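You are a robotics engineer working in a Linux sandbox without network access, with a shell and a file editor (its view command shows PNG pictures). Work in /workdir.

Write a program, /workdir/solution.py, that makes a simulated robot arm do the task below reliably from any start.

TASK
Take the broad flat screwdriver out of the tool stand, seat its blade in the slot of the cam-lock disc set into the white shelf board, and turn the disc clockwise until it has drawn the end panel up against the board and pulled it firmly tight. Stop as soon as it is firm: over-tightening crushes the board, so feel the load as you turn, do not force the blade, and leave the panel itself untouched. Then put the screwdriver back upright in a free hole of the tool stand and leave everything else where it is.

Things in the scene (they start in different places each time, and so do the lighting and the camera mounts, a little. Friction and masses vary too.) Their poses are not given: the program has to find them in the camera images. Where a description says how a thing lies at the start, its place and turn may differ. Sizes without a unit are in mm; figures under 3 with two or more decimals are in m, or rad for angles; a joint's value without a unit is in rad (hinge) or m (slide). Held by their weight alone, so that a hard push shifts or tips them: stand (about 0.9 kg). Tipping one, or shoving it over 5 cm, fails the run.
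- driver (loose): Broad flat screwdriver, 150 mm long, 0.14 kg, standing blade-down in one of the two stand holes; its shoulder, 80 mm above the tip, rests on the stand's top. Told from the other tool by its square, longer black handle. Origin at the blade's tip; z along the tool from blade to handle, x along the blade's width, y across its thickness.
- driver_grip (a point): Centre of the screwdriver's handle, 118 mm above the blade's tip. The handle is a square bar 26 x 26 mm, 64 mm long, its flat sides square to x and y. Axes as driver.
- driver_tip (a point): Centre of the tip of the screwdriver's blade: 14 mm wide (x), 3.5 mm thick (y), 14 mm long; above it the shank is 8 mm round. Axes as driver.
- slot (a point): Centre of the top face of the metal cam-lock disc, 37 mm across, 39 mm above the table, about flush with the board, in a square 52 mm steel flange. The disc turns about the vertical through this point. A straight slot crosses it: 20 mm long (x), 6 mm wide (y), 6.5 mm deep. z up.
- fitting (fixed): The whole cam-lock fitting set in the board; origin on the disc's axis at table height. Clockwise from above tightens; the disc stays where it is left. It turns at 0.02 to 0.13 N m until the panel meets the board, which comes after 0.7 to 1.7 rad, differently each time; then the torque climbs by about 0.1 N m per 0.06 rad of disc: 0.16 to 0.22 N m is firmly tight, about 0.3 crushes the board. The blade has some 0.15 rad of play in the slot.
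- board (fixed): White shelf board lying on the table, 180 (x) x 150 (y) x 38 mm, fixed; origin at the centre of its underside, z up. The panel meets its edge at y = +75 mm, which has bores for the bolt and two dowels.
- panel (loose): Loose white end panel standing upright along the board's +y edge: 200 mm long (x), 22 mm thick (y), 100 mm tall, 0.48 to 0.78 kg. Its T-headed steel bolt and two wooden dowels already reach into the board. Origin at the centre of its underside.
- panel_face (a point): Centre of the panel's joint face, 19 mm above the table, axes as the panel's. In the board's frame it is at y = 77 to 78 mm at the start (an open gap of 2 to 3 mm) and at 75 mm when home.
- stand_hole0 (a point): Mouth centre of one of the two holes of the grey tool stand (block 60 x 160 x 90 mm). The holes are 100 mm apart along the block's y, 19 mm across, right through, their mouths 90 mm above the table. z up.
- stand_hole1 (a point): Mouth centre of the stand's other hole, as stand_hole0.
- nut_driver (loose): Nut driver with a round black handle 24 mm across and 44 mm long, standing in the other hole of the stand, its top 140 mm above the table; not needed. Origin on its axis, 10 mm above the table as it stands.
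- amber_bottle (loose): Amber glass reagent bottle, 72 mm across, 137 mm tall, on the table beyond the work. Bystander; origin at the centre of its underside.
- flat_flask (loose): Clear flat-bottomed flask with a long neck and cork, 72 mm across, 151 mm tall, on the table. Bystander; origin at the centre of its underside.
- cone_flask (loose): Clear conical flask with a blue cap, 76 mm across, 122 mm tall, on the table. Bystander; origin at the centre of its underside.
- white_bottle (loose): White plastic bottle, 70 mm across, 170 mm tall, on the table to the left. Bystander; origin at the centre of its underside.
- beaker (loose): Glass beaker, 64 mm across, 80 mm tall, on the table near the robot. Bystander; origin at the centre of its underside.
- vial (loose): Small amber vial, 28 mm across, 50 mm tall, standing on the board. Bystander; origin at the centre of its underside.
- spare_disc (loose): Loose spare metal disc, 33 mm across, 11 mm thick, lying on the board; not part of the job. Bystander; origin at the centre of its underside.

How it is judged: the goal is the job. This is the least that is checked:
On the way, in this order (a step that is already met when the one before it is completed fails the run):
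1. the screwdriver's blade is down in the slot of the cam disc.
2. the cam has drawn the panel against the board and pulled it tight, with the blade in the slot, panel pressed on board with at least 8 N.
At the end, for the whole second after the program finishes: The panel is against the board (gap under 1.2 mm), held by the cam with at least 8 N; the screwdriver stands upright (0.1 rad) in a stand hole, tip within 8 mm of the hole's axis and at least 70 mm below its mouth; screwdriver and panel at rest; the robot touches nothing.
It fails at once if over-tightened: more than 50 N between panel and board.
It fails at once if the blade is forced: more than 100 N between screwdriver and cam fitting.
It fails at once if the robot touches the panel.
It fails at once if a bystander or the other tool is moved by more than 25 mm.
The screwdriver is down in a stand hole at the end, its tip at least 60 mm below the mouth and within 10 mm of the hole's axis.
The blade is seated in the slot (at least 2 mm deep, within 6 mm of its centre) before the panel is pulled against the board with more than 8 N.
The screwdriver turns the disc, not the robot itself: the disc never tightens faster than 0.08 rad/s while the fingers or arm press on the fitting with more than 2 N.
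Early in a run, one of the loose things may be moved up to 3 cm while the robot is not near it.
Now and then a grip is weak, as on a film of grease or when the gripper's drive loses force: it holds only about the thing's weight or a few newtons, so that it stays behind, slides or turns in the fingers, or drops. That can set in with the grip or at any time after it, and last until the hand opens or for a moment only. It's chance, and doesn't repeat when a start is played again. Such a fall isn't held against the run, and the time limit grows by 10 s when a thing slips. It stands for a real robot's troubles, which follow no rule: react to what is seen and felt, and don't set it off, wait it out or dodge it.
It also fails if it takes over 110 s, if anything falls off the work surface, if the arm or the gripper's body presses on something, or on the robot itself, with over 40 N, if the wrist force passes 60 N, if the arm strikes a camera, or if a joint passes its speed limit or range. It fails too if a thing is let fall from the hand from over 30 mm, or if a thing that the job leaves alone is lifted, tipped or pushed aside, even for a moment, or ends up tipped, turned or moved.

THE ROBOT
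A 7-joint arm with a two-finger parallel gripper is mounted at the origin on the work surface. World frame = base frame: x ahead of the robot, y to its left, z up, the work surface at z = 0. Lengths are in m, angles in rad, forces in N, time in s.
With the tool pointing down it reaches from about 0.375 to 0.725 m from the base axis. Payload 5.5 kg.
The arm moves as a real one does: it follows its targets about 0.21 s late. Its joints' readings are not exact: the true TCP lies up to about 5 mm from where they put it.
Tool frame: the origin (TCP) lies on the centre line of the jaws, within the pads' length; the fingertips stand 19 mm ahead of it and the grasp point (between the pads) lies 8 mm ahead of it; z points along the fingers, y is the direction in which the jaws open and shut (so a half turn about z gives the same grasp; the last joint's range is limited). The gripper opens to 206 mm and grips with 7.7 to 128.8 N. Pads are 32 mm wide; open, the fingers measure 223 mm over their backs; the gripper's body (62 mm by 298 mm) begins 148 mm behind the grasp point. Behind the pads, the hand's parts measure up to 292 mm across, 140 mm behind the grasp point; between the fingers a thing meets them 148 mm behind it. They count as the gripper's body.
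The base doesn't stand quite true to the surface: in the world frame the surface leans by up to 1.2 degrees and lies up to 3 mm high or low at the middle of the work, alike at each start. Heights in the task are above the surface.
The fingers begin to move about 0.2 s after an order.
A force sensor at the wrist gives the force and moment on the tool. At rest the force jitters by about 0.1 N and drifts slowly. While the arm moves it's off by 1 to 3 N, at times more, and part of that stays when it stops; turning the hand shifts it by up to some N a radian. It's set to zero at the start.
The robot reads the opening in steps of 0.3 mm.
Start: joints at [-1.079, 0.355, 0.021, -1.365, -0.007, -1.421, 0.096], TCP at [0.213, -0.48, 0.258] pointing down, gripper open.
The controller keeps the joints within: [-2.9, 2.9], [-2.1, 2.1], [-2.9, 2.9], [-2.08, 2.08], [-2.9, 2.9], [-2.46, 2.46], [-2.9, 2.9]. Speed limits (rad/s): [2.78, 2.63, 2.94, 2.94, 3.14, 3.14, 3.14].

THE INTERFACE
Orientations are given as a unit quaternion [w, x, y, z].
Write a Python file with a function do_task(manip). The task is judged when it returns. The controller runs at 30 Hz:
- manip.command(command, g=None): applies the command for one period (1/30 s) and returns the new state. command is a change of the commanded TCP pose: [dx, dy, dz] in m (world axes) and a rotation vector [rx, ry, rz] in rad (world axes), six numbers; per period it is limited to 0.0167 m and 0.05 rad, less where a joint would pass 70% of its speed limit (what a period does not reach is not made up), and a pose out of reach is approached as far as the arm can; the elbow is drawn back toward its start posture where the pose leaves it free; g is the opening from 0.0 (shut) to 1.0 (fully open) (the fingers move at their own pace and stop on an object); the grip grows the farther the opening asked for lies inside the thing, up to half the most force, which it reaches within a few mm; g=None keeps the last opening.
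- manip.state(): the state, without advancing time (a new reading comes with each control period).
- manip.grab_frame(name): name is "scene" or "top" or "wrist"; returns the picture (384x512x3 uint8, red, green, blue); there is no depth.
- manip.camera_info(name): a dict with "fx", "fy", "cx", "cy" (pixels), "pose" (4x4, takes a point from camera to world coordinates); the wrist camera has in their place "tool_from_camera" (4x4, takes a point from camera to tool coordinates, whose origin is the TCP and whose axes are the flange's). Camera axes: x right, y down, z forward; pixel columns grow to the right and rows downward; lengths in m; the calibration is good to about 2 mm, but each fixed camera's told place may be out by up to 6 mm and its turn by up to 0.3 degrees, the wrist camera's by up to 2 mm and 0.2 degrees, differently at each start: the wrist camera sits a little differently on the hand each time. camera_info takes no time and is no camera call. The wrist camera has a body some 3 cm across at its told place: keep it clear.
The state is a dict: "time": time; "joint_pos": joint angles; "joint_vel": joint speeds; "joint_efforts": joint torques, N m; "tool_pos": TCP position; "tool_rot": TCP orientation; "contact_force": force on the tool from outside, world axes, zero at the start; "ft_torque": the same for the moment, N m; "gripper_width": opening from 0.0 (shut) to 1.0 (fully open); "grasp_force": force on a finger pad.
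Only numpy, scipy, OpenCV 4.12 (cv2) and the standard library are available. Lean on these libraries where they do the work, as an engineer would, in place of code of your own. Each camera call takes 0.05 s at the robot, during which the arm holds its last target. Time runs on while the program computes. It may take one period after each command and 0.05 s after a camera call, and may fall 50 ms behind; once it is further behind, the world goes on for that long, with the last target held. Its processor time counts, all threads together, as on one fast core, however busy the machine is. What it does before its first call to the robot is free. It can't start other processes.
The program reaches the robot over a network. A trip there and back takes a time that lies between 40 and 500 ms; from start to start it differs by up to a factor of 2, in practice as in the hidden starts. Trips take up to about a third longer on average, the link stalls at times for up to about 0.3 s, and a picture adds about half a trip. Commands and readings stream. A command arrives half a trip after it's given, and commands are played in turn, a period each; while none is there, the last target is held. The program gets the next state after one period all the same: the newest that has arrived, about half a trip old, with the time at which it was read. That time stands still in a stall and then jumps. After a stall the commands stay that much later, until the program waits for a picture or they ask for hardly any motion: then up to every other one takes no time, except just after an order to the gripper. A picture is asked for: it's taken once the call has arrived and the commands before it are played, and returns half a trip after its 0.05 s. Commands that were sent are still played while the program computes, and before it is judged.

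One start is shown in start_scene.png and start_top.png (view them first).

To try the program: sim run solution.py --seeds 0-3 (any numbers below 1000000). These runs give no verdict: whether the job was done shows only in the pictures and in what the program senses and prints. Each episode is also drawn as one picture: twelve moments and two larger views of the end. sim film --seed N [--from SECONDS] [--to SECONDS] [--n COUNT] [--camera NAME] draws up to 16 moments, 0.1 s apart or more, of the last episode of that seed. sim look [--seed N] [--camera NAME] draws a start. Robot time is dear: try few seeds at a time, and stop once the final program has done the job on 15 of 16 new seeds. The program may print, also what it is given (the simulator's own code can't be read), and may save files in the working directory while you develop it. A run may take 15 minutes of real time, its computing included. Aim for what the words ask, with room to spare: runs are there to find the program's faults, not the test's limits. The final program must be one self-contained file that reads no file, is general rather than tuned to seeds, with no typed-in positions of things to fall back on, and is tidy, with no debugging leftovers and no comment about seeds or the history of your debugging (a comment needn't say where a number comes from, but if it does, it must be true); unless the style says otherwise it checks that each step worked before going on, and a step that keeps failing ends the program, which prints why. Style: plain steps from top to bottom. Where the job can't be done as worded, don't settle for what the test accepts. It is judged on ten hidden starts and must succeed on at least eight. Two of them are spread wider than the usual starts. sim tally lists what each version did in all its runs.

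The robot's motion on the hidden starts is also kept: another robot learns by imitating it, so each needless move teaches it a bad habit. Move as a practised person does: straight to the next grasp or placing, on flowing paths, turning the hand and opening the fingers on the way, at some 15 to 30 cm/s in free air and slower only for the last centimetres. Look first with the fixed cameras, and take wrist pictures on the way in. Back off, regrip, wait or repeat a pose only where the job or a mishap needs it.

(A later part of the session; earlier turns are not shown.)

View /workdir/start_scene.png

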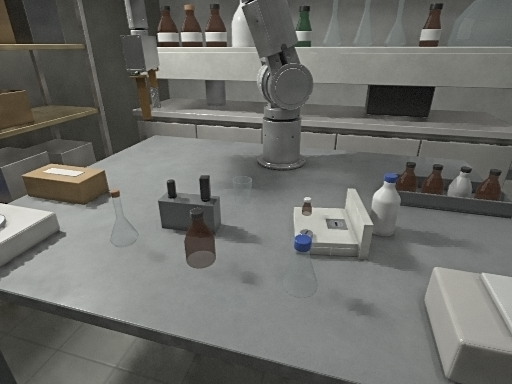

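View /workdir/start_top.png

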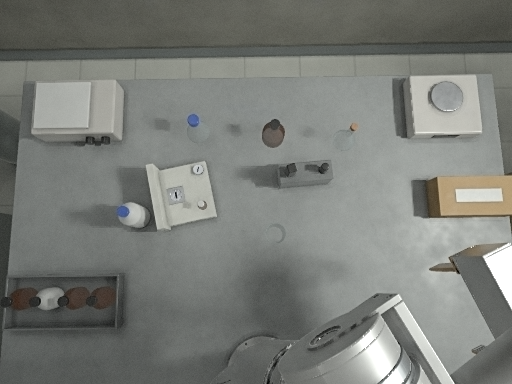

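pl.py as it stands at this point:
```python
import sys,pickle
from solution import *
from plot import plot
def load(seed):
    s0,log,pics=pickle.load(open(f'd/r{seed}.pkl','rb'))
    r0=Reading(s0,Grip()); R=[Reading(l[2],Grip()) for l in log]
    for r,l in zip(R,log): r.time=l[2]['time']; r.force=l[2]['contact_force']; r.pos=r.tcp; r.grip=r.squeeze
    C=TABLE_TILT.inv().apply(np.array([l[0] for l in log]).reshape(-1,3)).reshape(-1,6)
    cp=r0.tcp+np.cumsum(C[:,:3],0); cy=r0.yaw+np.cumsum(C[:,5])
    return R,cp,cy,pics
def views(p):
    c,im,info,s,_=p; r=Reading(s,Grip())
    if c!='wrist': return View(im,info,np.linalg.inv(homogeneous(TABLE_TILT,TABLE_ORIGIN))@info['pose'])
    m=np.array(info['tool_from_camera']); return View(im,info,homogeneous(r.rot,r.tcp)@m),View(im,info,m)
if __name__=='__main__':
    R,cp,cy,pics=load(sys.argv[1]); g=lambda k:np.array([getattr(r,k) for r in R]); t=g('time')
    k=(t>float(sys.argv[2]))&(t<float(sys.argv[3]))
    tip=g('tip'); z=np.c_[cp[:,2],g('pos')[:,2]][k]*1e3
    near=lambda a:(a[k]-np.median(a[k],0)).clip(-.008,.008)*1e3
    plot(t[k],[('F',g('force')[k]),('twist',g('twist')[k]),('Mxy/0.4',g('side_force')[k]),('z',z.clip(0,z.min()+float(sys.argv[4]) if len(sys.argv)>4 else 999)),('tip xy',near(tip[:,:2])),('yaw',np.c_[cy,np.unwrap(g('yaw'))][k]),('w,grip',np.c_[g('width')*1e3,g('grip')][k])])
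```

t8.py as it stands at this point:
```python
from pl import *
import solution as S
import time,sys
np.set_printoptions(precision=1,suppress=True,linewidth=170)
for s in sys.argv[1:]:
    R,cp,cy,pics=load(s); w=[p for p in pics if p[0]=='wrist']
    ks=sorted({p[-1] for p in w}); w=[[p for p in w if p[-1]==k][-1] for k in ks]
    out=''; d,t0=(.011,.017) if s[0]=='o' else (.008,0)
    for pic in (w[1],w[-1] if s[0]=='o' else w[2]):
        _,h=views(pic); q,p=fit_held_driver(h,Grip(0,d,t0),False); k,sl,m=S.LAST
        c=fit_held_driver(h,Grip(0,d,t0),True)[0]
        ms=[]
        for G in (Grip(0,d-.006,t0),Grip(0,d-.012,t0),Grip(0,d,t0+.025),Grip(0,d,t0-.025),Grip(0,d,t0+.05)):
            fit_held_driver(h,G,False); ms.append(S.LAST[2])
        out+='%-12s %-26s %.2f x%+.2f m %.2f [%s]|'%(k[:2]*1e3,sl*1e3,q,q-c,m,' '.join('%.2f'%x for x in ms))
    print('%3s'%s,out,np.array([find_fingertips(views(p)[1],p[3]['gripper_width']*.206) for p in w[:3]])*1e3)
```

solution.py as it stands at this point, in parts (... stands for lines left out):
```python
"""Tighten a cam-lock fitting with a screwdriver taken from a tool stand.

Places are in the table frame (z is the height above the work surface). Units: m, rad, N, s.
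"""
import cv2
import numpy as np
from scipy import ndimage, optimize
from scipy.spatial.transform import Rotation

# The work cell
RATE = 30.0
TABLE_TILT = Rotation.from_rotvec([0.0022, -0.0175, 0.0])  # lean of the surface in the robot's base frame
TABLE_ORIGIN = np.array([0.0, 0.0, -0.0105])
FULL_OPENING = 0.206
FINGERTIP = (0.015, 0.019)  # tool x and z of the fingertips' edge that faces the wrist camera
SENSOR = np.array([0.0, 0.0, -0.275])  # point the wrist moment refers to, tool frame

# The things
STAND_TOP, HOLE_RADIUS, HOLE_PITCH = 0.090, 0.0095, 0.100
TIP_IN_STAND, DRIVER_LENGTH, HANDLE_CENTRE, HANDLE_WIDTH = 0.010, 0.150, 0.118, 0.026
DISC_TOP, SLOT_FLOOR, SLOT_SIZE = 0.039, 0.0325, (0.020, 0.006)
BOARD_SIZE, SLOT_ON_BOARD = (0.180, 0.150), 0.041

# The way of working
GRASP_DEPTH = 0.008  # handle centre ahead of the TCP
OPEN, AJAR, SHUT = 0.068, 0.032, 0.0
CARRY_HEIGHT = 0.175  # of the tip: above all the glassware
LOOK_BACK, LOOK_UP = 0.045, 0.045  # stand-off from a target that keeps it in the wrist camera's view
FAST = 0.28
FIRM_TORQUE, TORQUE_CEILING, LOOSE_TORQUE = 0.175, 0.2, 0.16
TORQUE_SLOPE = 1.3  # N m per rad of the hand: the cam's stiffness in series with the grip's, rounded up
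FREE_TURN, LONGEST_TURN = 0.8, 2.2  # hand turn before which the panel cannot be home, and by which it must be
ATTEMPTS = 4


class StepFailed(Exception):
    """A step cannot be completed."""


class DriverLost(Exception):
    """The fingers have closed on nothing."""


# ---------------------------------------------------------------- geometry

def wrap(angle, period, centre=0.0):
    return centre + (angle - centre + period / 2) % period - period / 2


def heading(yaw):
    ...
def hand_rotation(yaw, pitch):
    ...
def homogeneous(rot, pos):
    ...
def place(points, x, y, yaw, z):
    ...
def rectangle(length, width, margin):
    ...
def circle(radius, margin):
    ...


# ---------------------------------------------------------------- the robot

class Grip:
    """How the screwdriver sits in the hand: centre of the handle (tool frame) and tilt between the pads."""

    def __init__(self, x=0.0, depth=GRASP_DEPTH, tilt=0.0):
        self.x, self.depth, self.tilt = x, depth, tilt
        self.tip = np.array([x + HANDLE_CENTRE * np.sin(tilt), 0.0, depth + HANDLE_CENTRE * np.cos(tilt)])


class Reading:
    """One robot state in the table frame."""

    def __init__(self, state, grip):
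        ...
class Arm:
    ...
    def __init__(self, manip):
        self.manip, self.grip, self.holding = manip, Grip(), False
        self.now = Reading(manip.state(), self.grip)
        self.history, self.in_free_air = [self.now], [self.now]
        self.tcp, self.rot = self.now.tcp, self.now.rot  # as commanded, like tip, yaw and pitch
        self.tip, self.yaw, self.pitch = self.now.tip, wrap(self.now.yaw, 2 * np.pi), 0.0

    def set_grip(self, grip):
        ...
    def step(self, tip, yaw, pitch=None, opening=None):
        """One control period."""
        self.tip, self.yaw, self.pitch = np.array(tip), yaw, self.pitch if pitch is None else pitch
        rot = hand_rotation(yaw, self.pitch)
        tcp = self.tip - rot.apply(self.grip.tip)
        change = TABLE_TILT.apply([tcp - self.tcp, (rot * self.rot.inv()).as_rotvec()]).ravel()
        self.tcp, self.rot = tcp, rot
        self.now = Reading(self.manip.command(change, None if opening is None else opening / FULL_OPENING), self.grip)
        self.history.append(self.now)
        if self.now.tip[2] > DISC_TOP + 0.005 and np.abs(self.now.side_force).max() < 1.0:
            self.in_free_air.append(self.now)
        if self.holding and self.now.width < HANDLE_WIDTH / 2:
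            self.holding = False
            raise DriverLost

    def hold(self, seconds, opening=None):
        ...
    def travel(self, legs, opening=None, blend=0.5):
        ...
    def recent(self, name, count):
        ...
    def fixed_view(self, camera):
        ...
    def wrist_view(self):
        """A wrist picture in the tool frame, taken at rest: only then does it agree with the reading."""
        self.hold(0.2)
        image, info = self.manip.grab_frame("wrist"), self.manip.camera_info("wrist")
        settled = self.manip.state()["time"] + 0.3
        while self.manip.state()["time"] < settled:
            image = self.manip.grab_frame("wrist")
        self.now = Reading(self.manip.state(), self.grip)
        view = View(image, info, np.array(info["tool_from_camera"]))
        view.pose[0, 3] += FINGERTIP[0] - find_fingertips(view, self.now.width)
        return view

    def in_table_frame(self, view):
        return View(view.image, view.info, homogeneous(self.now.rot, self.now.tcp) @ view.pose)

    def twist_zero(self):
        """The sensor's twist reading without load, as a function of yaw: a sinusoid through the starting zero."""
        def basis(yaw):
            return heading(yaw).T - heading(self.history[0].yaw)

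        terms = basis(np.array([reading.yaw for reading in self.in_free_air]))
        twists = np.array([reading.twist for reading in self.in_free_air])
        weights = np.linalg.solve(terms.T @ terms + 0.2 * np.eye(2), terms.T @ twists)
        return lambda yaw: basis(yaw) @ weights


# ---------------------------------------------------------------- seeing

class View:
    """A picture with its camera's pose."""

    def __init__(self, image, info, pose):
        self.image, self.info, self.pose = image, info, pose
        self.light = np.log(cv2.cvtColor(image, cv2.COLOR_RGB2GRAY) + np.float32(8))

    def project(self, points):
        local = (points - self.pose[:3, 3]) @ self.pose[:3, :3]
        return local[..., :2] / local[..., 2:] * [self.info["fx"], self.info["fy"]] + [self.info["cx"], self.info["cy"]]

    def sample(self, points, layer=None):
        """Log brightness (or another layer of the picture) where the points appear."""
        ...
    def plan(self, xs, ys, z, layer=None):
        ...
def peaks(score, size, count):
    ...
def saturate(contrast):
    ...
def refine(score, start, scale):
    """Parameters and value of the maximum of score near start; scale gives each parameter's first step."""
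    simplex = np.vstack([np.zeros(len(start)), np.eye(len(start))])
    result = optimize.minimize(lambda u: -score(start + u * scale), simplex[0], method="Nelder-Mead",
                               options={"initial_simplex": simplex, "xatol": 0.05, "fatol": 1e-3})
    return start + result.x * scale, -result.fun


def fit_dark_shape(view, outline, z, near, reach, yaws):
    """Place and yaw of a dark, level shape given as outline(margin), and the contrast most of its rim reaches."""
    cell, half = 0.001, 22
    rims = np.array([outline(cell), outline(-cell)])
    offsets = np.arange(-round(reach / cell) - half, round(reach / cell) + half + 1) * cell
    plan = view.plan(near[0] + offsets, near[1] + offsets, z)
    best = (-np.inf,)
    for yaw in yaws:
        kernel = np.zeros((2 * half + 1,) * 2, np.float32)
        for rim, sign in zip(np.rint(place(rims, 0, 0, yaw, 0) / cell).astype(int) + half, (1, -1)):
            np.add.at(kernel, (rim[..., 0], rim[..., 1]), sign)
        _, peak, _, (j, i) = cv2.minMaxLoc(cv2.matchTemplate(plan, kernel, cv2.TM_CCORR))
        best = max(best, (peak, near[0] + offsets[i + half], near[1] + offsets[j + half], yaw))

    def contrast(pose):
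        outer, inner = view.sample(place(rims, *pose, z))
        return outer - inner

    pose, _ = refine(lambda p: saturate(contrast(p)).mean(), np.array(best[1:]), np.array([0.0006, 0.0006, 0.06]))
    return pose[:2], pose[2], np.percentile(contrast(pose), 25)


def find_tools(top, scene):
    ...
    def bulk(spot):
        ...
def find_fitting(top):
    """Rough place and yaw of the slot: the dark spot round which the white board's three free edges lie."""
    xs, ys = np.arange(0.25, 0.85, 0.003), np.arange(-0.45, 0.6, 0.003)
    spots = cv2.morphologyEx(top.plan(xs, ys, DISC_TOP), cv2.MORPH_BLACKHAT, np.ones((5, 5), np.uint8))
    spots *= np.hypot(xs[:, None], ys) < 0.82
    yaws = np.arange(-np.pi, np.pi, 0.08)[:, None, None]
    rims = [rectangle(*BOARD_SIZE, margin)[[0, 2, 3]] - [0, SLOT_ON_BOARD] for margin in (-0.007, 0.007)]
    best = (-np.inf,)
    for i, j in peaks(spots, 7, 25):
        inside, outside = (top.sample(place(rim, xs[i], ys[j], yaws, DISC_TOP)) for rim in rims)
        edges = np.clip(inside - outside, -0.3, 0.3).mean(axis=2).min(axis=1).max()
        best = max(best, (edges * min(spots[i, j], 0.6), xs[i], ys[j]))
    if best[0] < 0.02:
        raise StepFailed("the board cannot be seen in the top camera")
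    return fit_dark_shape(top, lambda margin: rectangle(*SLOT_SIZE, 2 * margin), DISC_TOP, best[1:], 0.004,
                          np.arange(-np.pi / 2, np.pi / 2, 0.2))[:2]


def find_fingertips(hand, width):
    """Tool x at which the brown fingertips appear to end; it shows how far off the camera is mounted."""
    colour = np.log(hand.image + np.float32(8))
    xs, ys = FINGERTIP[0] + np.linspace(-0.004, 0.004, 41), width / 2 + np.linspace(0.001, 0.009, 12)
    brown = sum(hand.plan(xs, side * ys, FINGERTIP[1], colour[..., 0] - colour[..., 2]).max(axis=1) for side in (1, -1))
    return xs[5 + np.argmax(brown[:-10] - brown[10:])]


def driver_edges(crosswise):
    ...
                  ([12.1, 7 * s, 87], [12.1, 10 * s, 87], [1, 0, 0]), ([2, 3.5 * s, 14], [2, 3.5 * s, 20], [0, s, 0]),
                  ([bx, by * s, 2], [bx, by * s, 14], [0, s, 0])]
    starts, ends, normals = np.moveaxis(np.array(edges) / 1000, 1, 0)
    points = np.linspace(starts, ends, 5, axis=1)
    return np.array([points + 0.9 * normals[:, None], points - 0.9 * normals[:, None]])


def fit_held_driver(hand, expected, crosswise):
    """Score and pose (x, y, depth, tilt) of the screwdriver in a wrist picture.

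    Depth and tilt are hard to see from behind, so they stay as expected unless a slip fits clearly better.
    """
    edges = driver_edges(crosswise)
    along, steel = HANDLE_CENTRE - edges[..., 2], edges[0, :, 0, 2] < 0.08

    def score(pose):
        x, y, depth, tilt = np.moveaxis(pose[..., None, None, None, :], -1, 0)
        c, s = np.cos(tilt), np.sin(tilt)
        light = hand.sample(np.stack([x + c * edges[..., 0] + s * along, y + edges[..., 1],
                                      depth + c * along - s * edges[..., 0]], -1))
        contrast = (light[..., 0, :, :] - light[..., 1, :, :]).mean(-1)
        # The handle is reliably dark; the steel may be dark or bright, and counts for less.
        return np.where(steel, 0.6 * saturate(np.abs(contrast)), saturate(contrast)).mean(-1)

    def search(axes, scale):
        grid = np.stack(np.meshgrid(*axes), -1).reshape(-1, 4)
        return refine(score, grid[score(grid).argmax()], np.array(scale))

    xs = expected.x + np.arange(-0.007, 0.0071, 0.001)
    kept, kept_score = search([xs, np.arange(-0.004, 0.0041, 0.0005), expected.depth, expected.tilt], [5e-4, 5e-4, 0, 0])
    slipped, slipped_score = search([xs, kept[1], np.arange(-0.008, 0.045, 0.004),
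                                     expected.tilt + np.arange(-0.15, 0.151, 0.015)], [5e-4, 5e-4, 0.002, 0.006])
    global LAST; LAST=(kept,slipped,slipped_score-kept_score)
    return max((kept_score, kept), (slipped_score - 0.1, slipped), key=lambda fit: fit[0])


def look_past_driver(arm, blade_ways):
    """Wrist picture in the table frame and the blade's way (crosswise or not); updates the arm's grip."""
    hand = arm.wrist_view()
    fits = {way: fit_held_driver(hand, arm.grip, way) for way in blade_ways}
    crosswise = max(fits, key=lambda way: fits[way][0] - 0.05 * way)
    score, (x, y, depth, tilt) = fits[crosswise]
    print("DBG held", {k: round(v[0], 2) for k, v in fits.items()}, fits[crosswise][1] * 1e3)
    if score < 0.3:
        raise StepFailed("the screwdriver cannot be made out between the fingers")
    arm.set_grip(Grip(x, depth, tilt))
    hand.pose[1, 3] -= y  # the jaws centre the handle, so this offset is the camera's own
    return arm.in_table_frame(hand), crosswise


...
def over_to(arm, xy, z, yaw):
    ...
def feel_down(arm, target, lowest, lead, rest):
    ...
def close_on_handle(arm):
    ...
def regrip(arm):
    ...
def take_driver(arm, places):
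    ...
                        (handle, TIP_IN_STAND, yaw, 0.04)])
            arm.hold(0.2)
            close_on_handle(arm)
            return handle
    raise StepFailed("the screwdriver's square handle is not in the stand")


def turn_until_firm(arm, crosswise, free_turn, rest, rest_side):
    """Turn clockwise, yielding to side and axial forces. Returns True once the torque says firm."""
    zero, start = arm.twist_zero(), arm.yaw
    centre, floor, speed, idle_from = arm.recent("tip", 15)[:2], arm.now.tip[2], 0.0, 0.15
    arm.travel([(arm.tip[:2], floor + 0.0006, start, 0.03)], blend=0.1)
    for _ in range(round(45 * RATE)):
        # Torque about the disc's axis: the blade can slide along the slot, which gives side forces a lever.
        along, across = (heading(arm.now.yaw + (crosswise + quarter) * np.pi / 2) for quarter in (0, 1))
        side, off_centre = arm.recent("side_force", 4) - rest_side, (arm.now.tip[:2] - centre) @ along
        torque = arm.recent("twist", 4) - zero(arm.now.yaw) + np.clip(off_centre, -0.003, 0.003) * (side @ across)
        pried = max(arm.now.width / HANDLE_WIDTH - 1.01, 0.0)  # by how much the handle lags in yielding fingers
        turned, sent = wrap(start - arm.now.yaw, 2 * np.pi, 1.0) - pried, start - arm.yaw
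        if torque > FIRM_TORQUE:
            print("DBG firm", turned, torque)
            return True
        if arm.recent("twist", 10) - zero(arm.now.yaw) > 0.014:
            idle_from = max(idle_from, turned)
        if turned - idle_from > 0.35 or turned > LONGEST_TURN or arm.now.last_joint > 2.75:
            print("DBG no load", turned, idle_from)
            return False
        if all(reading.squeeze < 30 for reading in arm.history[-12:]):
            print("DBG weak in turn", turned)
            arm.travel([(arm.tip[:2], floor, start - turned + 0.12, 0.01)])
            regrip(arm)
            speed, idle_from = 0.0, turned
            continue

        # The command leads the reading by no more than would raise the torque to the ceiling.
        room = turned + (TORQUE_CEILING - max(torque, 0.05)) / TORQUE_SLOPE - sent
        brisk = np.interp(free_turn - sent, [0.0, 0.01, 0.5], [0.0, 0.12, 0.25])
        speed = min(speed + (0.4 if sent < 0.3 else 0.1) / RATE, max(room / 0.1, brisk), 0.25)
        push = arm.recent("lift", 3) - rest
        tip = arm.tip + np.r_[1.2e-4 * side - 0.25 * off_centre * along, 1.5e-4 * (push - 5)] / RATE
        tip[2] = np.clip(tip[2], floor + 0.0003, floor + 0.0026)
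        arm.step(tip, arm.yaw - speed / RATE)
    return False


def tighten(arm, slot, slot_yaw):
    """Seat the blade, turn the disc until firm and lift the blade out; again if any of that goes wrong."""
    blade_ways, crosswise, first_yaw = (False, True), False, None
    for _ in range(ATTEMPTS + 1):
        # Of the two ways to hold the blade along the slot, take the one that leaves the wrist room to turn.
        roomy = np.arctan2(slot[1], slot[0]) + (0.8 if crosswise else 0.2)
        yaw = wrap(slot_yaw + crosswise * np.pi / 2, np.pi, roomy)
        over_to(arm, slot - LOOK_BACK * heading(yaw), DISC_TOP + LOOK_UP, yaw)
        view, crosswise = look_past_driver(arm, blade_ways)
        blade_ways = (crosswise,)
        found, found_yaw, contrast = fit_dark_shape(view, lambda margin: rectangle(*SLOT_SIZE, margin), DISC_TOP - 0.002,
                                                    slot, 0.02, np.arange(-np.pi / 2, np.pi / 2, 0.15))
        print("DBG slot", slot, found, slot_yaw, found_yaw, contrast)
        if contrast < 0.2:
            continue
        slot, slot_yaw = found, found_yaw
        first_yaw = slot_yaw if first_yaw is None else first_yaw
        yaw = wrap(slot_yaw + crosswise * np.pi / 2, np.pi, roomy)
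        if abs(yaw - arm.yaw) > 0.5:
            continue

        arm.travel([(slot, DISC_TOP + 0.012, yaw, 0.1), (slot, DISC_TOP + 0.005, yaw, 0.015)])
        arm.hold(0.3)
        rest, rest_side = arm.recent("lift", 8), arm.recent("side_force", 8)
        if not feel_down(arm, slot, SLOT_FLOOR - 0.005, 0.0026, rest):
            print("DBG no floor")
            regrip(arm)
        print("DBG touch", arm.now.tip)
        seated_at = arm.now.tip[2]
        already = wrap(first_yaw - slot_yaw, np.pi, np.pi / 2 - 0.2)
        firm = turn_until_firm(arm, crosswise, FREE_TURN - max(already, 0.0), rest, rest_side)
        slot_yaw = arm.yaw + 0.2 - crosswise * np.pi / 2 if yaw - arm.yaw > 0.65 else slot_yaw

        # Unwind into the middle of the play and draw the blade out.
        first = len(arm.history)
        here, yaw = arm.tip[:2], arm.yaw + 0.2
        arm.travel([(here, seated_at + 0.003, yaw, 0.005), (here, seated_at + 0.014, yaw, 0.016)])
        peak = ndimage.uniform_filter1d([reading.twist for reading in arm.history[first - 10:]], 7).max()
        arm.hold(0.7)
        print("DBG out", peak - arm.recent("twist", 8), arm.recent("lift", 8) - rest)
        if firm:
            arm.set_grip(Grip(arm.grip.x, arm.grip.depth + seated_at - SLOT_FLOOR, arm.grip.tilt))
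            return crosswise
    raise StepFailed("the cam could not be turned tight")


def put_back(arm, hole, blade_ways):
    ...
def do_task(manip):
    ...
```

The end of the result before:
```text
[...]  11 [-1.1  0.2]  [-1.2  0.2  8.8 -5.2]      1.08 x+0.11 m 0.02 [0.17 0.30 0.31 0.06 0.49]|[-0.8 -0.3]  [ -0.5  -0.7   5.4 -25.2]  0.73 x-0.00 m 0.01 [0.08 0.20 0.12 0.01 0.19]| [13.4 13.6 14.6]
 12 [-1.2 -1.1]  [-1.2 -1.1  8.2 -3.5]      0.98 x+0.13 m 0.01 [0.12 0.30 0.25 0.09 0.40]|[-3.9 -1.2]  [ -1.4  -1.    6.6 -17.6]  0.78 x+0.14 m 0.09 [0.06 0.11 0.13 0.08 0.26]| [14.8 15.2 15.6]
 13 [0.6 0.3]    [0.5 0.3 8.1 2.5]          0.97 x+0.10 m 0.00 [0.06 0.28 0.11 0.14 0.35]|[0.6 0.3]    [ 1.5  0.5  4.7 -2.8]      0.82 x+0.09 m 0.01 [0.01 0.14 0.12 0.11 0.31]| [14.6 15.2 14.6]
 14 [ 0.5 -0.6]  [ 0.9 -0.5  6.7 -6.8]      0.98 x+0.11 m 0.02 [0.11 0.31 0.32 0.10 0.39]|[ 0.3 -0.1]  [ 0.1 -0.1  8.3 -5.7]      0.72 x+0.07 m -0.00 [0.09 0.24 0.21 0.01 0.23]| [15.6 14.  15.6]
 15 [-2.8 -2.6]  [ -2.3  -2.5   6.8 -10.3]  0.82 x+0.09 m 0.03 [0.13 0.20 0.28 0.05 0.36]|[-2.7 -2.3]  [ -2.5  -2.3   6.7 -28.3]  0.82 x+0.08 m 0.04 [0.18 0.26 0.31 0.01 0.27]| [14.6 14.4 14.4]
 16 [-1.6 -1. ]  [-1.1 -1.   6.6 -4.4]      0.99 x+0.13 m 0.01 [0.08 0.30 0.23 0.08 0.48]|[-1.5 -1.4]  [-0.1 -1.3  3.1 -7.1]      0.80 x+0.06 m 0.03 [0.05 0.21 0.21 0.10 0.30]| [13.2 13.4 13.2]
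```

```bash
cd /workdir; python3 - <<'E'
import re
s=open('/workdir/solution.py').read()
def rep(a,b):
    global s
    assert s.count(a)==1,a
    s=s.replace(a,b)
s=re.sub(r'\n *print\("DBG[^\n]*','',s); s=re.sub(r'\n *global LAST[^\n]*','',s)
rep('''    def __init__(self, x=0.0, depth=GRASP_DEPTH, tilt=0.0):
        self.x, self.depth, self.tilt = x, depth, tilt
''','''    def __init__(self, x=0.0, depth=GRASP_DEPTH, tilt=0.0, seen=False):
        self.x, self.depth, self.tilt, self.seen = x, depth, tilt, seen
''')
rep('''        self.history, self.in_free_air = [self.now], [self.now]
        self.tcp, self.rot = self.now.tcp, self.now.rot  # as commanded, like tip, yaw and pitch
        self.tip, self.yaw, self.pitch = self.now.tip, wrap(self.now.yaw, 2 * np.pi), 0.0
''','''        self.history, self.camera_shift = [self.now], np.zeros(3)
        # The commanded pose
        self.tcp, self.rot, self.tip, self.yaw, self.pitch = self.now.tcp, self.now.rot, self.now.tip, self.now.yaw, 0.0
''')
rep('''        if self.now.tip[2] > DISC_TOP + 0.005 and np.abs(self.now.side_force).max() < 1.0:
            self.in_free_air.append(self.now)
''','')
rep('''        terms = basis(np.array([reading.yaw for reading in self.in_free_air]))
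        twists = np.array([reading.twist for reading in self.in_free_air])
''','''        free = [r for r in self.history if r.tip[2] > DISC_TOP + 0.005 and np.abs(r.side_force).max() < 1.0]
        terms, twists = basis(np.array([r.yaw for r in free])), np.array([r.twist for r in free])
''')
rep('''        view = View(image, info, np.array(info["tool_from_camera"]))
        view.pose[0, 3] += FINGERTIP[0] - find_fingertips(view, self.now.width)
        return view

    def in_table_frame(self, view):
        return View(view.image, view.info, homogeneous(self.now.rot, self.now.tcp) @ view.pose)
''','''        self.tcp, self.rot, self.tip = self.now.tcp, self.now.rot, self.now.tip  # a move may have fallen short
        return View(image, info, np.array(info["tool_from_camera"]))

    def in_hand_frame(self, view):
        return view.moved(Rotation.identity(), self.camera_shift)

    def in_table_frame(self, view):
        return self.in_hand_frame(view).moved(self.now.rot, self.now.tcp)
''')
rep('''    def project(self, points):''','''    def moved(self, rot, pos):
        return View(self.image, self.info, homogeneous(rot, pos) @ self.pose)

    def project(self, points):''')
rep('''"""Rough place and yaw of the slot: the dark spot round which the white board's three free edges lie."""''',
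    '''"""The slot is the dark spot round which the white board's three free edges lie."""''')
rep('''        edges = np.clip(inside - outside, -0.3, 0.3).mean(axis=2).min(axis=1).max()
        best = max(best, (edges * min(spots[i, j], 0.6), xs[i], ys[j]))
''','''        edges = np.clip(inside - outside, -0.3, 0.3).mean(axis=2).min(axis=1)
        best = max(best, (edges.max() * min(spots[i, j], 0.6), xs[i], ys[j], yaws.flat[edges.argmax()]))
''')
a=s.index("    return fit_dark_shape(top,"); b=s.index("def find_fingertips")
s=s[:a]+'''    slot, slot_yaw, _ = fit_dark_shape(top, lambda margin: rectangle(*SLOT_SIZE, 2 * margin), DISC_TOP, best[1:3], 0.004,
                                       np.arange(-np.pi / 2, np.pi / 2, 0.2))
    return Fitting(slot, slot_yaw, towards_panel=heading(best[3] + np.pi / 2))


'''+s[b:]
rep("import cv2\n","from dataclasses import dataclass\n\nimport cv2\n")
rep('''# ---------------------------------------------------------------- geometry''','''@dataclass
class Fitting:
    """What is known of the cam-lock."""
    slot: np.ndarray
    yaw: float
    towards_panel: np.ndarray
    untouched: bool = True
    tight: bool = False


# ---------------------------------------------------------------- geometry''')
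rep("def fit_held_driver(hand, expected, crosswise):","def fit_held_driver(hand, expected, crosswise, doubt):")
rep("Depth and tilt are hard to see from behind, so they stay as expected unless a slip fits clearly better.","Depth and tilt are hard to see from behind, so the grip stays as expected unless a slip fits clearly better\n    (or at all better, when there is reason to doubt it).")
rep('''    along, steel =''','''    matt = cv2.morphologyEx(hand.light, cv2.MORPH_OPEN, np.ones((3, 1), np.uint8))  # without glints on the edges
    along, steel =''')
rep("depth + c * along - s * edges[..., 0]], -1))","depth + c * along - s * edges[..., 0]], -1), matt)")
a=s.index("    xs = expected.x + np.arange(-0.007"); 
s=s[:a]+'''    shifts, free = np.arange(-0.007, 0.0071, 0.001), doubt or not expected.seen
    kept, kept_score = search([expected.x + shifts * free, np.arange(-0.004, 0.0041, 0.0005), expected.depth, expected.tilt],
                              [5e-4 * free, 5e-4, 0, 0])
    slipped, slipped_score = search([expected.x + shifts, kept[1], np.arange(-0.008, 0.045, 0.004),
                                     expected.tilt + np.arange(-0.15, 0.151, 0.015)], [5e-4, 5e-4, 0.002, 0.006])
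    return max((kept_score, kept), (slipped_score - (0.04 if doubt else 0.13), slipped), key=lambda fit: fit[0])


def look_past_driver(arm, doubt):
    """Measure how the screwdriver sits in the hand, and return the wrist picture in the table frame."""
    view = arm.wrist_view()
    if not arm.grip.seen:
        arm.camera_shift[0] = FINGERTIP[0] - find_fingertips(view, arm.now.width)
    ways = (False, True) if doubt or not arm.grip.seen else (arm.crosswise,)
    fits = {way: fit_held_driver(arm.in_hand_frame(view), arm.grip, way, doubt) for way in ways}
    arm.crosswise = max(fits, key=lambda way: fits[way][0] + 0.03 * (way == arm.crosswise))
    score, (x, y, depth, tilt) = fits[arm.crosswise]
    if score < 0.3:
        raise StepFailed("the screwdriver cannot be made out between the fingers")
    arm.set_grip(Grip(x, depth, tilt, seen=True))
    arm.camera_shift[1] -= y  # the jaws centre the handle, so this offset is the camera's own
    return arm.in_table_frame(view)


# ---------------------------------------------------------------- moves

def carry_to(arm, xy, z, yaw):
    """Take the screwdriver up, across and down; over a short way, only up and across."""
    here, height = arm.tip[:2], arm.tip[2]
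    if np.linalg.norm(xy - here) < 0.05 and z > height - 0.005:
        arm.travel([(here, z, arm.yaw, 0.12), (xy, z, yaw, 0.12)])
    else:
        arm.travel([(here, min(height + 0.07, CARRY_HEIGHT), arm.yaw, 0.15), (here, CARRY_HEIGHT, arm.yaw, FAST),
                    (xy, CARRY_HEIGHT, yaw, FAST), (xy, z + 0.01, yaw, 0.2), (xy, z, yaw, 0.06)])


def hover_over(arm, xy, surface, yaw):
    """Bring the tip to just above a point of a surface; returns the force sensor's readings at rest there."""
    arm.travel([(xy, max(surface + 0.012, arm.tip[2] - 0.033 if arm.tip[2] < surface + 0.05 else arm.tip[2]), yaw, 0.1),
                (xy, surface + 0.012, yaw, 0.1), (xy, surface + 0.005, yaw, 0.015)])
    arm.hold(0.25)
    return arm.recent("lift", 8), arm.recent("side_force", 8)


def feel_down(arm, target, lowest, lead, rest_lift):
    """Lower the tip over target until it touches (True) or is at height lowest (False).

    The command never runs more than lead ahead of the latest reading, which bounds the force whatever the delay.
    """
    for _ in range(round(12 * RATE)):
        if arm.recent("lift", 2) - rest_lift > 5.0:
            return True
        if arm.now.tip[2] <= lowest:
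            return False
        z = np.clip(arm.now.tip[2] - lead, arm.tip[2] - 2 * lead / RATE, arm.tip[2])
        arm.step([*(arm.tip[:2] + 0.7 / RATE * (target - arm.now.tip[:2])), z], arm.yaw)
    raise StepFailed("the arm does not follow downward")


def close_on_handle(arm):
    """Close the fingers until they grip firmly; a weak grip is opened a little and made again."""
    for _ in range(ATTEMPTS):
        arm.hold(0.4, SHUT)
        was_open = False
        for _ in range(round(1.5 * RATE)):
            was_open = was_open or any(reading.width > HANDLE_WIDTH + 0.002 for reading in arm.history[-15:])
            if was_open and arm.now.squeeze > FIRM_SQUEEZE and abs(arm.now.width - HANDLE_WIDTH) < 0.002:
                arm.holding = True
                return
            arm.hold(1 / RATE)
        arm.hold(0.5, AJAR)
    raise StepFailed("the fingers get no firm grip on the handle")


def regrip_in_slot(arm):
    """Renew the grip while the screwdriver stands in the slot, fenced in by the barely opened fingers."""
    print("Poor grip: gripping again in the slot.")
    arm.holding = False
    arm.hold(0.35, AJAR)
    arm.set_grip(Grip(arm.grip.x, GRASP_DEPTH, arm.grip.tilt))
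    arm.travel([(arm.tip[:2], SLOT_FLOOR, arm.yaw, 0.04)], blend=0.3)
    close_on_handle(arm)


def turn_until_firm(arm, free_turn, rest_lift, rest_side):
    """Turn clockwise, yielding to side and axial forces. True once the torque says firm, False if the turn is in vain."""
    zero, start = arm.twist_zero(), arm.yaw
    centre, floor = arm.recent("tip", 15)[:2], arm.now.tip[2]
    speed, loaded_at = 0.0, PLAY
    arm.travel([(arm.tip[:2], floor + 0.001, start, 0.03)], blend=0.1)
    for _ in range(round(45 * RATE)):
        # Torque about the disc's axis: the blade can slide along the slot, which gives side forces a lever.
        along, across = (heading(arm.now.yaw + (arm.crosswise + quarter) * np.pi / 2) for quarter in (0, 1))
        side, off_centre = arm.recent("side_force", 4) - rest_side, (arm.now.tip[:2] - centre) @ along
        torque = arm.recent("twist", 4) - zero(arm.now.yaw) + np.clip(off_centre, -0.003, 0.003) * (side @ across)
        pried = max(arm.now.width / HANDLE_WIDTH - 1.01, 0.0)  # how far the handle lags in yielding fingers
        turned, sent = wrap(start - arm.now.yaw, 2 * np.pi, 1.0) - pried, start - arm.yaw
        if torque > FIRM_TORQUE:
            return True
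        if arm.recent("twist", 10) - zero(arm.now.yaw) > 0.014:
            loaded_at = max(loaded_at, turned)
        if turned - loaded_at > 0.35 or turned > LONGEST_TURN or arm.now.last_joint > 2.75:
            return False
        if all(reading.squeeze < FIRM_SQUEEZE for reading in arm.history[-12:]):
            arm.travel([(arm.tip[:2], floor, start - turned + PLAY, 0.01)])
            regrip_in_slot(arm)
            floor, speed, loaded_at = SLOT_FLOOR, 0.0, turned
            continue

        # Past the free turn, the command leads the reading by no more than would raise the torque to the ceiling.
        room = turned + (TORQUE_CEILING - max(torque, 0.05)) / TORQUE_SLOPE - sent
        brisk = np.interp(free_turn - sent, [0.0, 0.01, 0.5], [0.0, 0.12, 0.25])
        speed = min(speed + (0.4 if sent < 0.3 else 0.1) / RATE, max(room / 0.1, brisk), 0.25)
        push = arm.recent("lift", 3) - rest_lift
        tip = arm.tip + np.r_[1.2e-4 * side - 0.25 * off_centre * along, 1.5e-4 * (push - 5)] / RATE
        tip[2] = np.clip(tip[2], floor + 0.0006, floor + 0.0028)
        arm.step(tip, arm.yaw - speed / RATE)
    return False


def draw_blade_out(arm, rest_lift):
    """Unwind into the middle of the play and lift the blade clear, making sure the screwdriver comes along."""
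    yaw = arm.yaw + PLAY + 0.05
    for _ in range(ATTEMPTS):
        here, height = arm.tip[:2], arm.tip[2]
        arm.travel([(here, height + 0.002, yaw, 0.005), (here, height + 0.013, yaw, 0.016)])
        arm.hold(0.7)
        if arm.recent("lift", 8) - rest_lift < DRIVER_WEIGHT / 2 and arm.now.squeeze > FIRM_SQUEEZE:
            return
        arm.travel([(here, height + 0.002, yaw, 0.015)])
        regrip_in_slot(arm)
    raise StepFailed("the screwdriver stays behind in the slot")


# ---------------------------------------------------------------- the steps

def look_for_driver(arm, places):
    """Move the open hand over each place in turn until the square handle is seen; returns its place and yaw."""
    arm.set_grip(Grip())
    height, yaw = TIP_IN_STAND + 0.078, 0.0
    for near in places:
        arm.travel([(arm.tip[:2], max(arm.tip[2], height), arm.yaw, FAST), (near - LOOK_BACK * heading(yaw), height, yaw, FAST)],
                   OPEN, blend=0.7)
        view = arm.in_table_frame(arm.wrist_view())
        handle, handle_yaw, contrast = fit_dark_shape(view, lambda margin: rectangle(HANDLE_WIDTH, HANDLE_WIDTH, margin),
                                                      TIP_IN_STAND + DRIVER_LENGTH, near, 0.045, np.arange(-0.78, 0.78, 0.12))
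        if contrast > 0.1:
            return handle, wrap(handle_yaw, np.pi / 2)
    raise StepFailed("the screwdriver is not standing in the tool stand")


def grasp_driver(arm, handle, yaw):
    arm.travel([(handle, TIP_IN_STAND + 0.05, yaw, 0.15), (handle, TIP_IN_STAND + 0.006, yaw, 0.12),
                (handle, TIP_IN_STAND, yaw, 0.04)])
    arm.hold(0.2)
    close_on_handle(arm)


def tighten(arm, fitting):
    """Seat the blade, turn the disc until it is firm and draw the blade out."""
    def hand_yaw():
        """Of the two ways to hold the blade along the slot, the one that leaves the wrist room to turn."""
        bearing = np.arctan2(fitting.slot[1], fitting.slot[0])
        return wrap(fitting.yaw + arm.crosswise * np.pi / 2, np.pi, bearing + (0.2 if fitting.untouched else 0.6))

    doubt, first_yaw = False, None
    for _ in range(ATTEMPTS + 1):
        yaw = hand_yaw()
        stand_off = -LOOK_BACK * heading(yaw)
        over_panel = stand_off @ fitting.towards_panel > 0.018
        carry_to(arm, fitting.slot + stand_off, PANEL_TOP + 0.025 if over_panel else DISC_TOP + LOOK_UP, yaw)
        view = look_past_driver(arm, doubt)
        slot, slot_yaw, contrast = fit_dark_shape(view, lambda margin: rectangle(*SLOT_SIZE, margin), DISC_TOP - 0.002,
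                                                  fitting.slot, 0.02, np.arange(-np.pi / 2, np.pi / 2, 0.15))
        if contrast < 0.2:
            print("The slot cannot be made out.")
            continue
        fitting.slot, fitting.yaw = slot, slot_yaw
        yaw = wrap(slot_yaw + arm.crosswise * np.pi / 2, np.pi, arm.yaw)
        if abs(yaw - arm.yaw) > 0.6:
            continue

        rest_lift, rest_side = hover_over(arm, slot, DISC_TOP, yaw)
        touched = feel_down(arm, slot, SLOT_FLOOR - 0.006, 0.0026, rest_lift)
        if not touched or arm.grip.depth > GRASP_DEPTH + 0.015:
            regrip_in_slot(arm)
        grip, seated_at = arm.grip, arm.now.tip[2]

        first_yaw = slot_yaw if fitting.untouched else first_yaw
        already = np.pi if first_yaw is None else wrap(first_yaw - slot_yaw, np.pi, 1.4)
        fitting.untouched, turn_start = False, len(arm.history)
        firm = turn_until_firm(arm, FREE_TURN - max(already, 0.0), rest_lift, rest_side)
        if yaw - arm.yaw > 0.7:
            fitting.yaw = slot_yaw - (yaw - arm.yaw) + PLAY
        draw_blade_out(arm, rest_lift)

        # With the blade in the air, the sensor's zero for this last turn of the hand is known.
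        last_part = [r.twist for r in arm.history[turn_start:] if abs(wrap(r.yaw - arm.yaw, 2 * np.pi)) < 0.3]
        peak = ndimage.uniform_filter1d(last_part, 7).max() - arm.recent("twist", 8)
        if firm and peak > LOOSE_TORQUE:
            print(f"Tightened to {peak:.2f} N m.")
            fitting.tight = True
            if arm.grip is grip:  # the slot's floor has told how far the tip stands out
                arm.set_grip(Grip(grip.x, grip.depth + seated_at - SLOT_FLOOR, grip.tilt, grip.seen))
            return
        print("Not firm yet: seating the blade again.")
        doubt = True
    raise StepFailed("the cam could not be turned tight")


def put_back(arm, hole):
    """Stand the screwdriver in the hole and draw the hand away."""
    yaw = arm.yaw
    for attempt in range(ATTEMPTS):
        carry_to(arm, hole - LOOK_BACK * heading(yaw), STAND_TOP + LOOK_UP, yaw)
        view = look_past_driver(arm, doubt=attempt > 0)
        found, _, contrast = fit_dark_shape(view, lambda margin: circle(HOLE_RADIUS, margin), STAND_TOP, hole, 0.036, [0.0])
        if contrast < 0.07:
            print("The hole cannot be made out.")
            continue
        hole = found
        rest_lift, _ = hover_over(arm, hole, STAND_TOP, yaw)
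        if feel_down(arm, hole, STAND_TOP - 0.001, 0.0036, rest_lift):
            print("The blade met the top of the stand.")
            continue
        here = arm.tip[:2]
        arm.travel([(here, TIP_IN_STAND + 0.02, yaw, 0.07), (here, TIP_IN_STAND + 0.004, yaw, 0.03)], blend=0.7)
        feel_down(arm, hole, TIP_IN_STAND + 0.007, 0.003, rest_lift)
        arm.holding = False
        arm.hold(0.4, OPEN)
        arm.travel([(arm.tip[:2], TIP_IN_STAND + 0.078, yaw, 0.2)])
        return
    raise StepFailed("the blade does not go into the stand's hole")


def do_task(manip):
    arm = Arm(manip)
    try:
        top, scene = arm.fixed_view("top"), arm.fixed_view("scene")
        places, fitting = find_tools(top, scene), find_fitting(top)
        for _ in range(ATTEMPTS):
            hole, yaw = look_for_driver(arm, places)
            if fitting.tight:  # it slipped on the way back, but into its hole
                return
            try:
                grasp_driver(arm, hole, yaw)
                tighten(arm, fitting)
                put_back(arm, hole)
                return
            except DriverLost:
                print("The screwdriver slipped out of the fingers.")
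                places = [hole]
        raise StepFailed("the screwdriver keeps slipping out of the fingers")
    except StepFailed as why:
        print("Stopped:", why)
'''
rep("self.manip, self.grip, self.holding = manip, Grip(), False","self.manip, self.grip, self.holding = manip, Grip(), False\n        self.crosswise = False  # whether the blade's width lies along the jaws' closing direction")
rep("BOARD_SIZE, SLOT_ON_BOARD = (0.180, 0.150), 0.041","BOARD_SIZE, SLOT_ON_BOARD, PANEL_TOP = (0.180, 0.150), 0.041, 0.100\nDRIVER_WEIGHT, PLAY = 1.4, 0.15")
rep("OPEN, AJAR, SHUT = 0.068, 0.032, 0.0","OPEN, AJAR, SHUT, FIRM_SQUEEZE = 0.068, 0.032, 0.0, 30.0")
rep("0.175, 0.2, 0.16","0.175, 0.2, 0.155")
rep('''    arm.travel([(xy, max(surface + 0.012, arm.tip[2] - 0.033 if arm.tip[2] < surface + 0.05 else arm.tip[2]), yaw, 0.1),
                (xy, surface + 0.012, yaw, 0.1), (xy, surface + 0.005, yaw, 0.015)])
''','''    across = [(xy, arm.tip[2], yaw, 0.1)] if arm.tip[2] > surface + LOOK_UP + 0.01 else []  # from above the panel
    arm.travel(across + [(xy, surface + 0.012, yaw, 0.1), (xy, surface + 0.005, yaw, 0.015)])
''')
open('/workdir/solution.py','w').write(s)
E
cat >> rec.py <<'E'
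def _trace(name,fmt):
    f=globals()[name]
    def g(*a,**k):
        r=f(*a,**k); print('  .',name,fmt(r,a)); return r
    globals()[name]=g
_T=lambda a:'t=%.1f'%a[0].manip.state()['time']
_trace('fit_dark_shape',lambda r,a:'z%.3f %s yaw %.2f c %.2f off %.1f'%(a[2],r[0],r[1],r[2],1e3*np.linalg.norm(r[0]-a[3])))
_trace('fit_held_driver',lambda r,a:'%s %.2f %s'%(a[2],r[0],(r[1]*1e3).round(1)))
_trace('feel_down',lambda r,a:'%s %s %s'%(_T(a),r,a[0].now.tip))
_trace('turn_until_firm',lambda r,a:'%s %s yaw %.2f j7 %.2f'%(_T(a),r,a[0].yaw,a[0].now.last_joint))
E
cat > t8.py <<'E'
from pl import *
import time,sys
np.set_printoptions(precision=1,suppress=True,linewidth=170)
for s in sys.argv[1:]:
    R,cp,cy,pics=load(s); w=[p for p in pics if p[0]=='wrist']
    ks=sorted({p[-1] for p in w}); w=[[p for p in w if p[-1]==k][-1] for k in ks]
    out=''; d,t0=(.011,.017) if s[0]=='o' else (.008,0); G=Grip(0,d,t0)
    for pic,doubt in ((w[1],0),(w[-1] if s[0]=='o' else w[2],0),(w[-1] if s[0]=='o' else w[2],1)):
        _,h=views(pic); q,p=fit_held_driver(h,G,False,doubt); c=fit_held_driver(h,G,True,doubt)[0]; G=Grip(p[0],p[2],p[3],True)
        out+='%-26s %.2f x%+.2f |'%(p*1e3,q,q-c)
    f=find_fitting(views(pics[0]))
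    print('%3s'%s,out,'%.2f %.2f'%(f.yaw,np.arctan2(-f.towards_panel[0],f.towards_panel[1])))
E
python3 t8.py o0 o1 o2 o3 o4 o5 $(seq 5 16)
```

```text
 o0 [ 1.4 -0.6 11.  17. ]      1.08 x+0.13 |[ 1.4 -0.5 11.  17. ]      1.18 x+0.19 |[ 1.4 -0.5 11.  17. ]      1.18 x+0.18 | -0.33 -0.34
 o1 [ 1.1 -2.2 11.  17. ]      0.98 x+0.09 |[ 1.1 -2.2 11.  17. ]      0.91 x+0.13 |[ 1.1 -2.2 11.  17. ]      0.91 x+0.13 | 0.19 0.30
 o2 [-0.6 -0.1 11.  17. ]      1.03 x+0.17 |[-0.6 -0.2 11.  17. ]      0.91 x+0.11 |[ -0.5  -0.3  12.1 -10.1]  0.92 x+0.11 | -0.41 -0.26
 o3 [ 1.  -0.7 11.  17. ]      0.93 x+0.14 |[ 1.  -0.8 11.  17. ]      1.13 x+0.16 |[ 1.  -0.8 11.  17. ]      1.13 x+0.16 | 0.03 0.06
 o4 [-0.5 -0.8 11.  17. ]      0.98 x+0.12 |[-0.5 -0.9 11.  17. ]      1.00 x+0.12 |[-0.5 -0.9 11.  17. ]      1.00 x+0.12 | -0.30 -0.26
 o5 [ 2.  -0.4 11.  17. ]      1.09 x+0.12 |[ 2.  -0.3 11.  17. ]      1.08 x+0.14 |[ 1.6 -0.3 13.6  9.4]      1.08 x+0.14 | -0.23 -0.10
  5 [ 0.5 -0.4  8.   0. ]      0.98 x+0.09 |[ 0.5 -0.3  8.   0. ]      1.04 x+0.13 |[ 0.4 -0.3  8.   0. ]      1.04 x+0.13 | -0.23 -0.10
  6 [-0.4 -0.3  8.   0. ]      1.11 x+0.17 |[-0.4 -0.3  8.   0. ]      0.99 x+0.16 |[-0.4 -0.3  8.   0. ]      0.99 x+0.16 | -0.18 -0.10
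  7 [ 0.8 -1.1  8.   0. ]      0.99 x+0.11 |[ 0.8 -1.2  8.   0. ]      1.07 x+0.11 |[ 1.3 -1.2  8.   0. ]      1.09 x+0.12 | -0.32 -0.18
  8 [ 0.1 -1.3  8.   0. ]      1.16 x+0.16 |[ 0.1 -1.3  8.   0. ]      1.16 x+0.17 |[ 0.4 -1.3  8.   0. ]      1.18 x+0.16 | 0.15 0.22
  9 [-0.5 -0.2  8.   0. ]      0.82 x+0.09 |[-0.5  0.2  8.   0. ]      0.93 x+0.13 |[-0.4  0.2  8.   0. ]      0.93 x+0.12 | 0.12 0.14
 10 [-3.8 -1.8  8.   0. ]      0.96 x+0.15 |[-3.8 -1.8  8.   0. ]      0.99 x+0.13 |[-4.7 -2.1 12.7 -3.1]      0.99 x+0.12 | -0.26 -0.26
 11 [-1.1  0.2  8.   0. ]      1.07 x+0.10 |[-1.1 -0.3  8.   0. ]      0.72 x+0.01 |[-0.8 -0.3  8.   0. ]      0.74 x-0.00 | -0.38 -0.34
 12 [-1.2 -1.1  8.   0. ]      0.97 x+0.12 |[-1.2 -0.7  8.   0. ]      0.77 x+0.15 |[ 0.1 -0.7  3.2 -7.6]      0.77 x+0.13 | -0.34 -0.26
 13 [0.7 0.3 8.  0. ]          0.95 x+0.10 |[0.7 0.3 8.  0. ]          0.82 x+0.09 |[0.6 0.3 8.  0. ]          0.82 x+0.09 | -0.19 -0.18
 14 [ 0.5 -0.6  8.   0. ]      0.97 x+0.11 |[ 0.5 -0.1  8.   0. ]      0.71 x+0.07 |[ 0.3 -0.1  8.   0. ]      0.71 x+0.07 | 0.16 0.22
 15 [-2.8 -2.5  8.   0. ]      0.82 x+0.09 |[-2.8 -2.3  8.   0. ]      0.81 x+0.09 |[-2.8 -2.3  8.   0. ]      0.81 x+0.08 | -0.30 -0.34
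 16 [-1.6 -1.   8.   0. ]      0.98 x+0.13 |[-1.6 -1.4  8.   0. ]      0.78 x+0.07 |[-1.5 -1.4  8.   0. ]      0.78 x+0.06 | -0.20 -0.10
```

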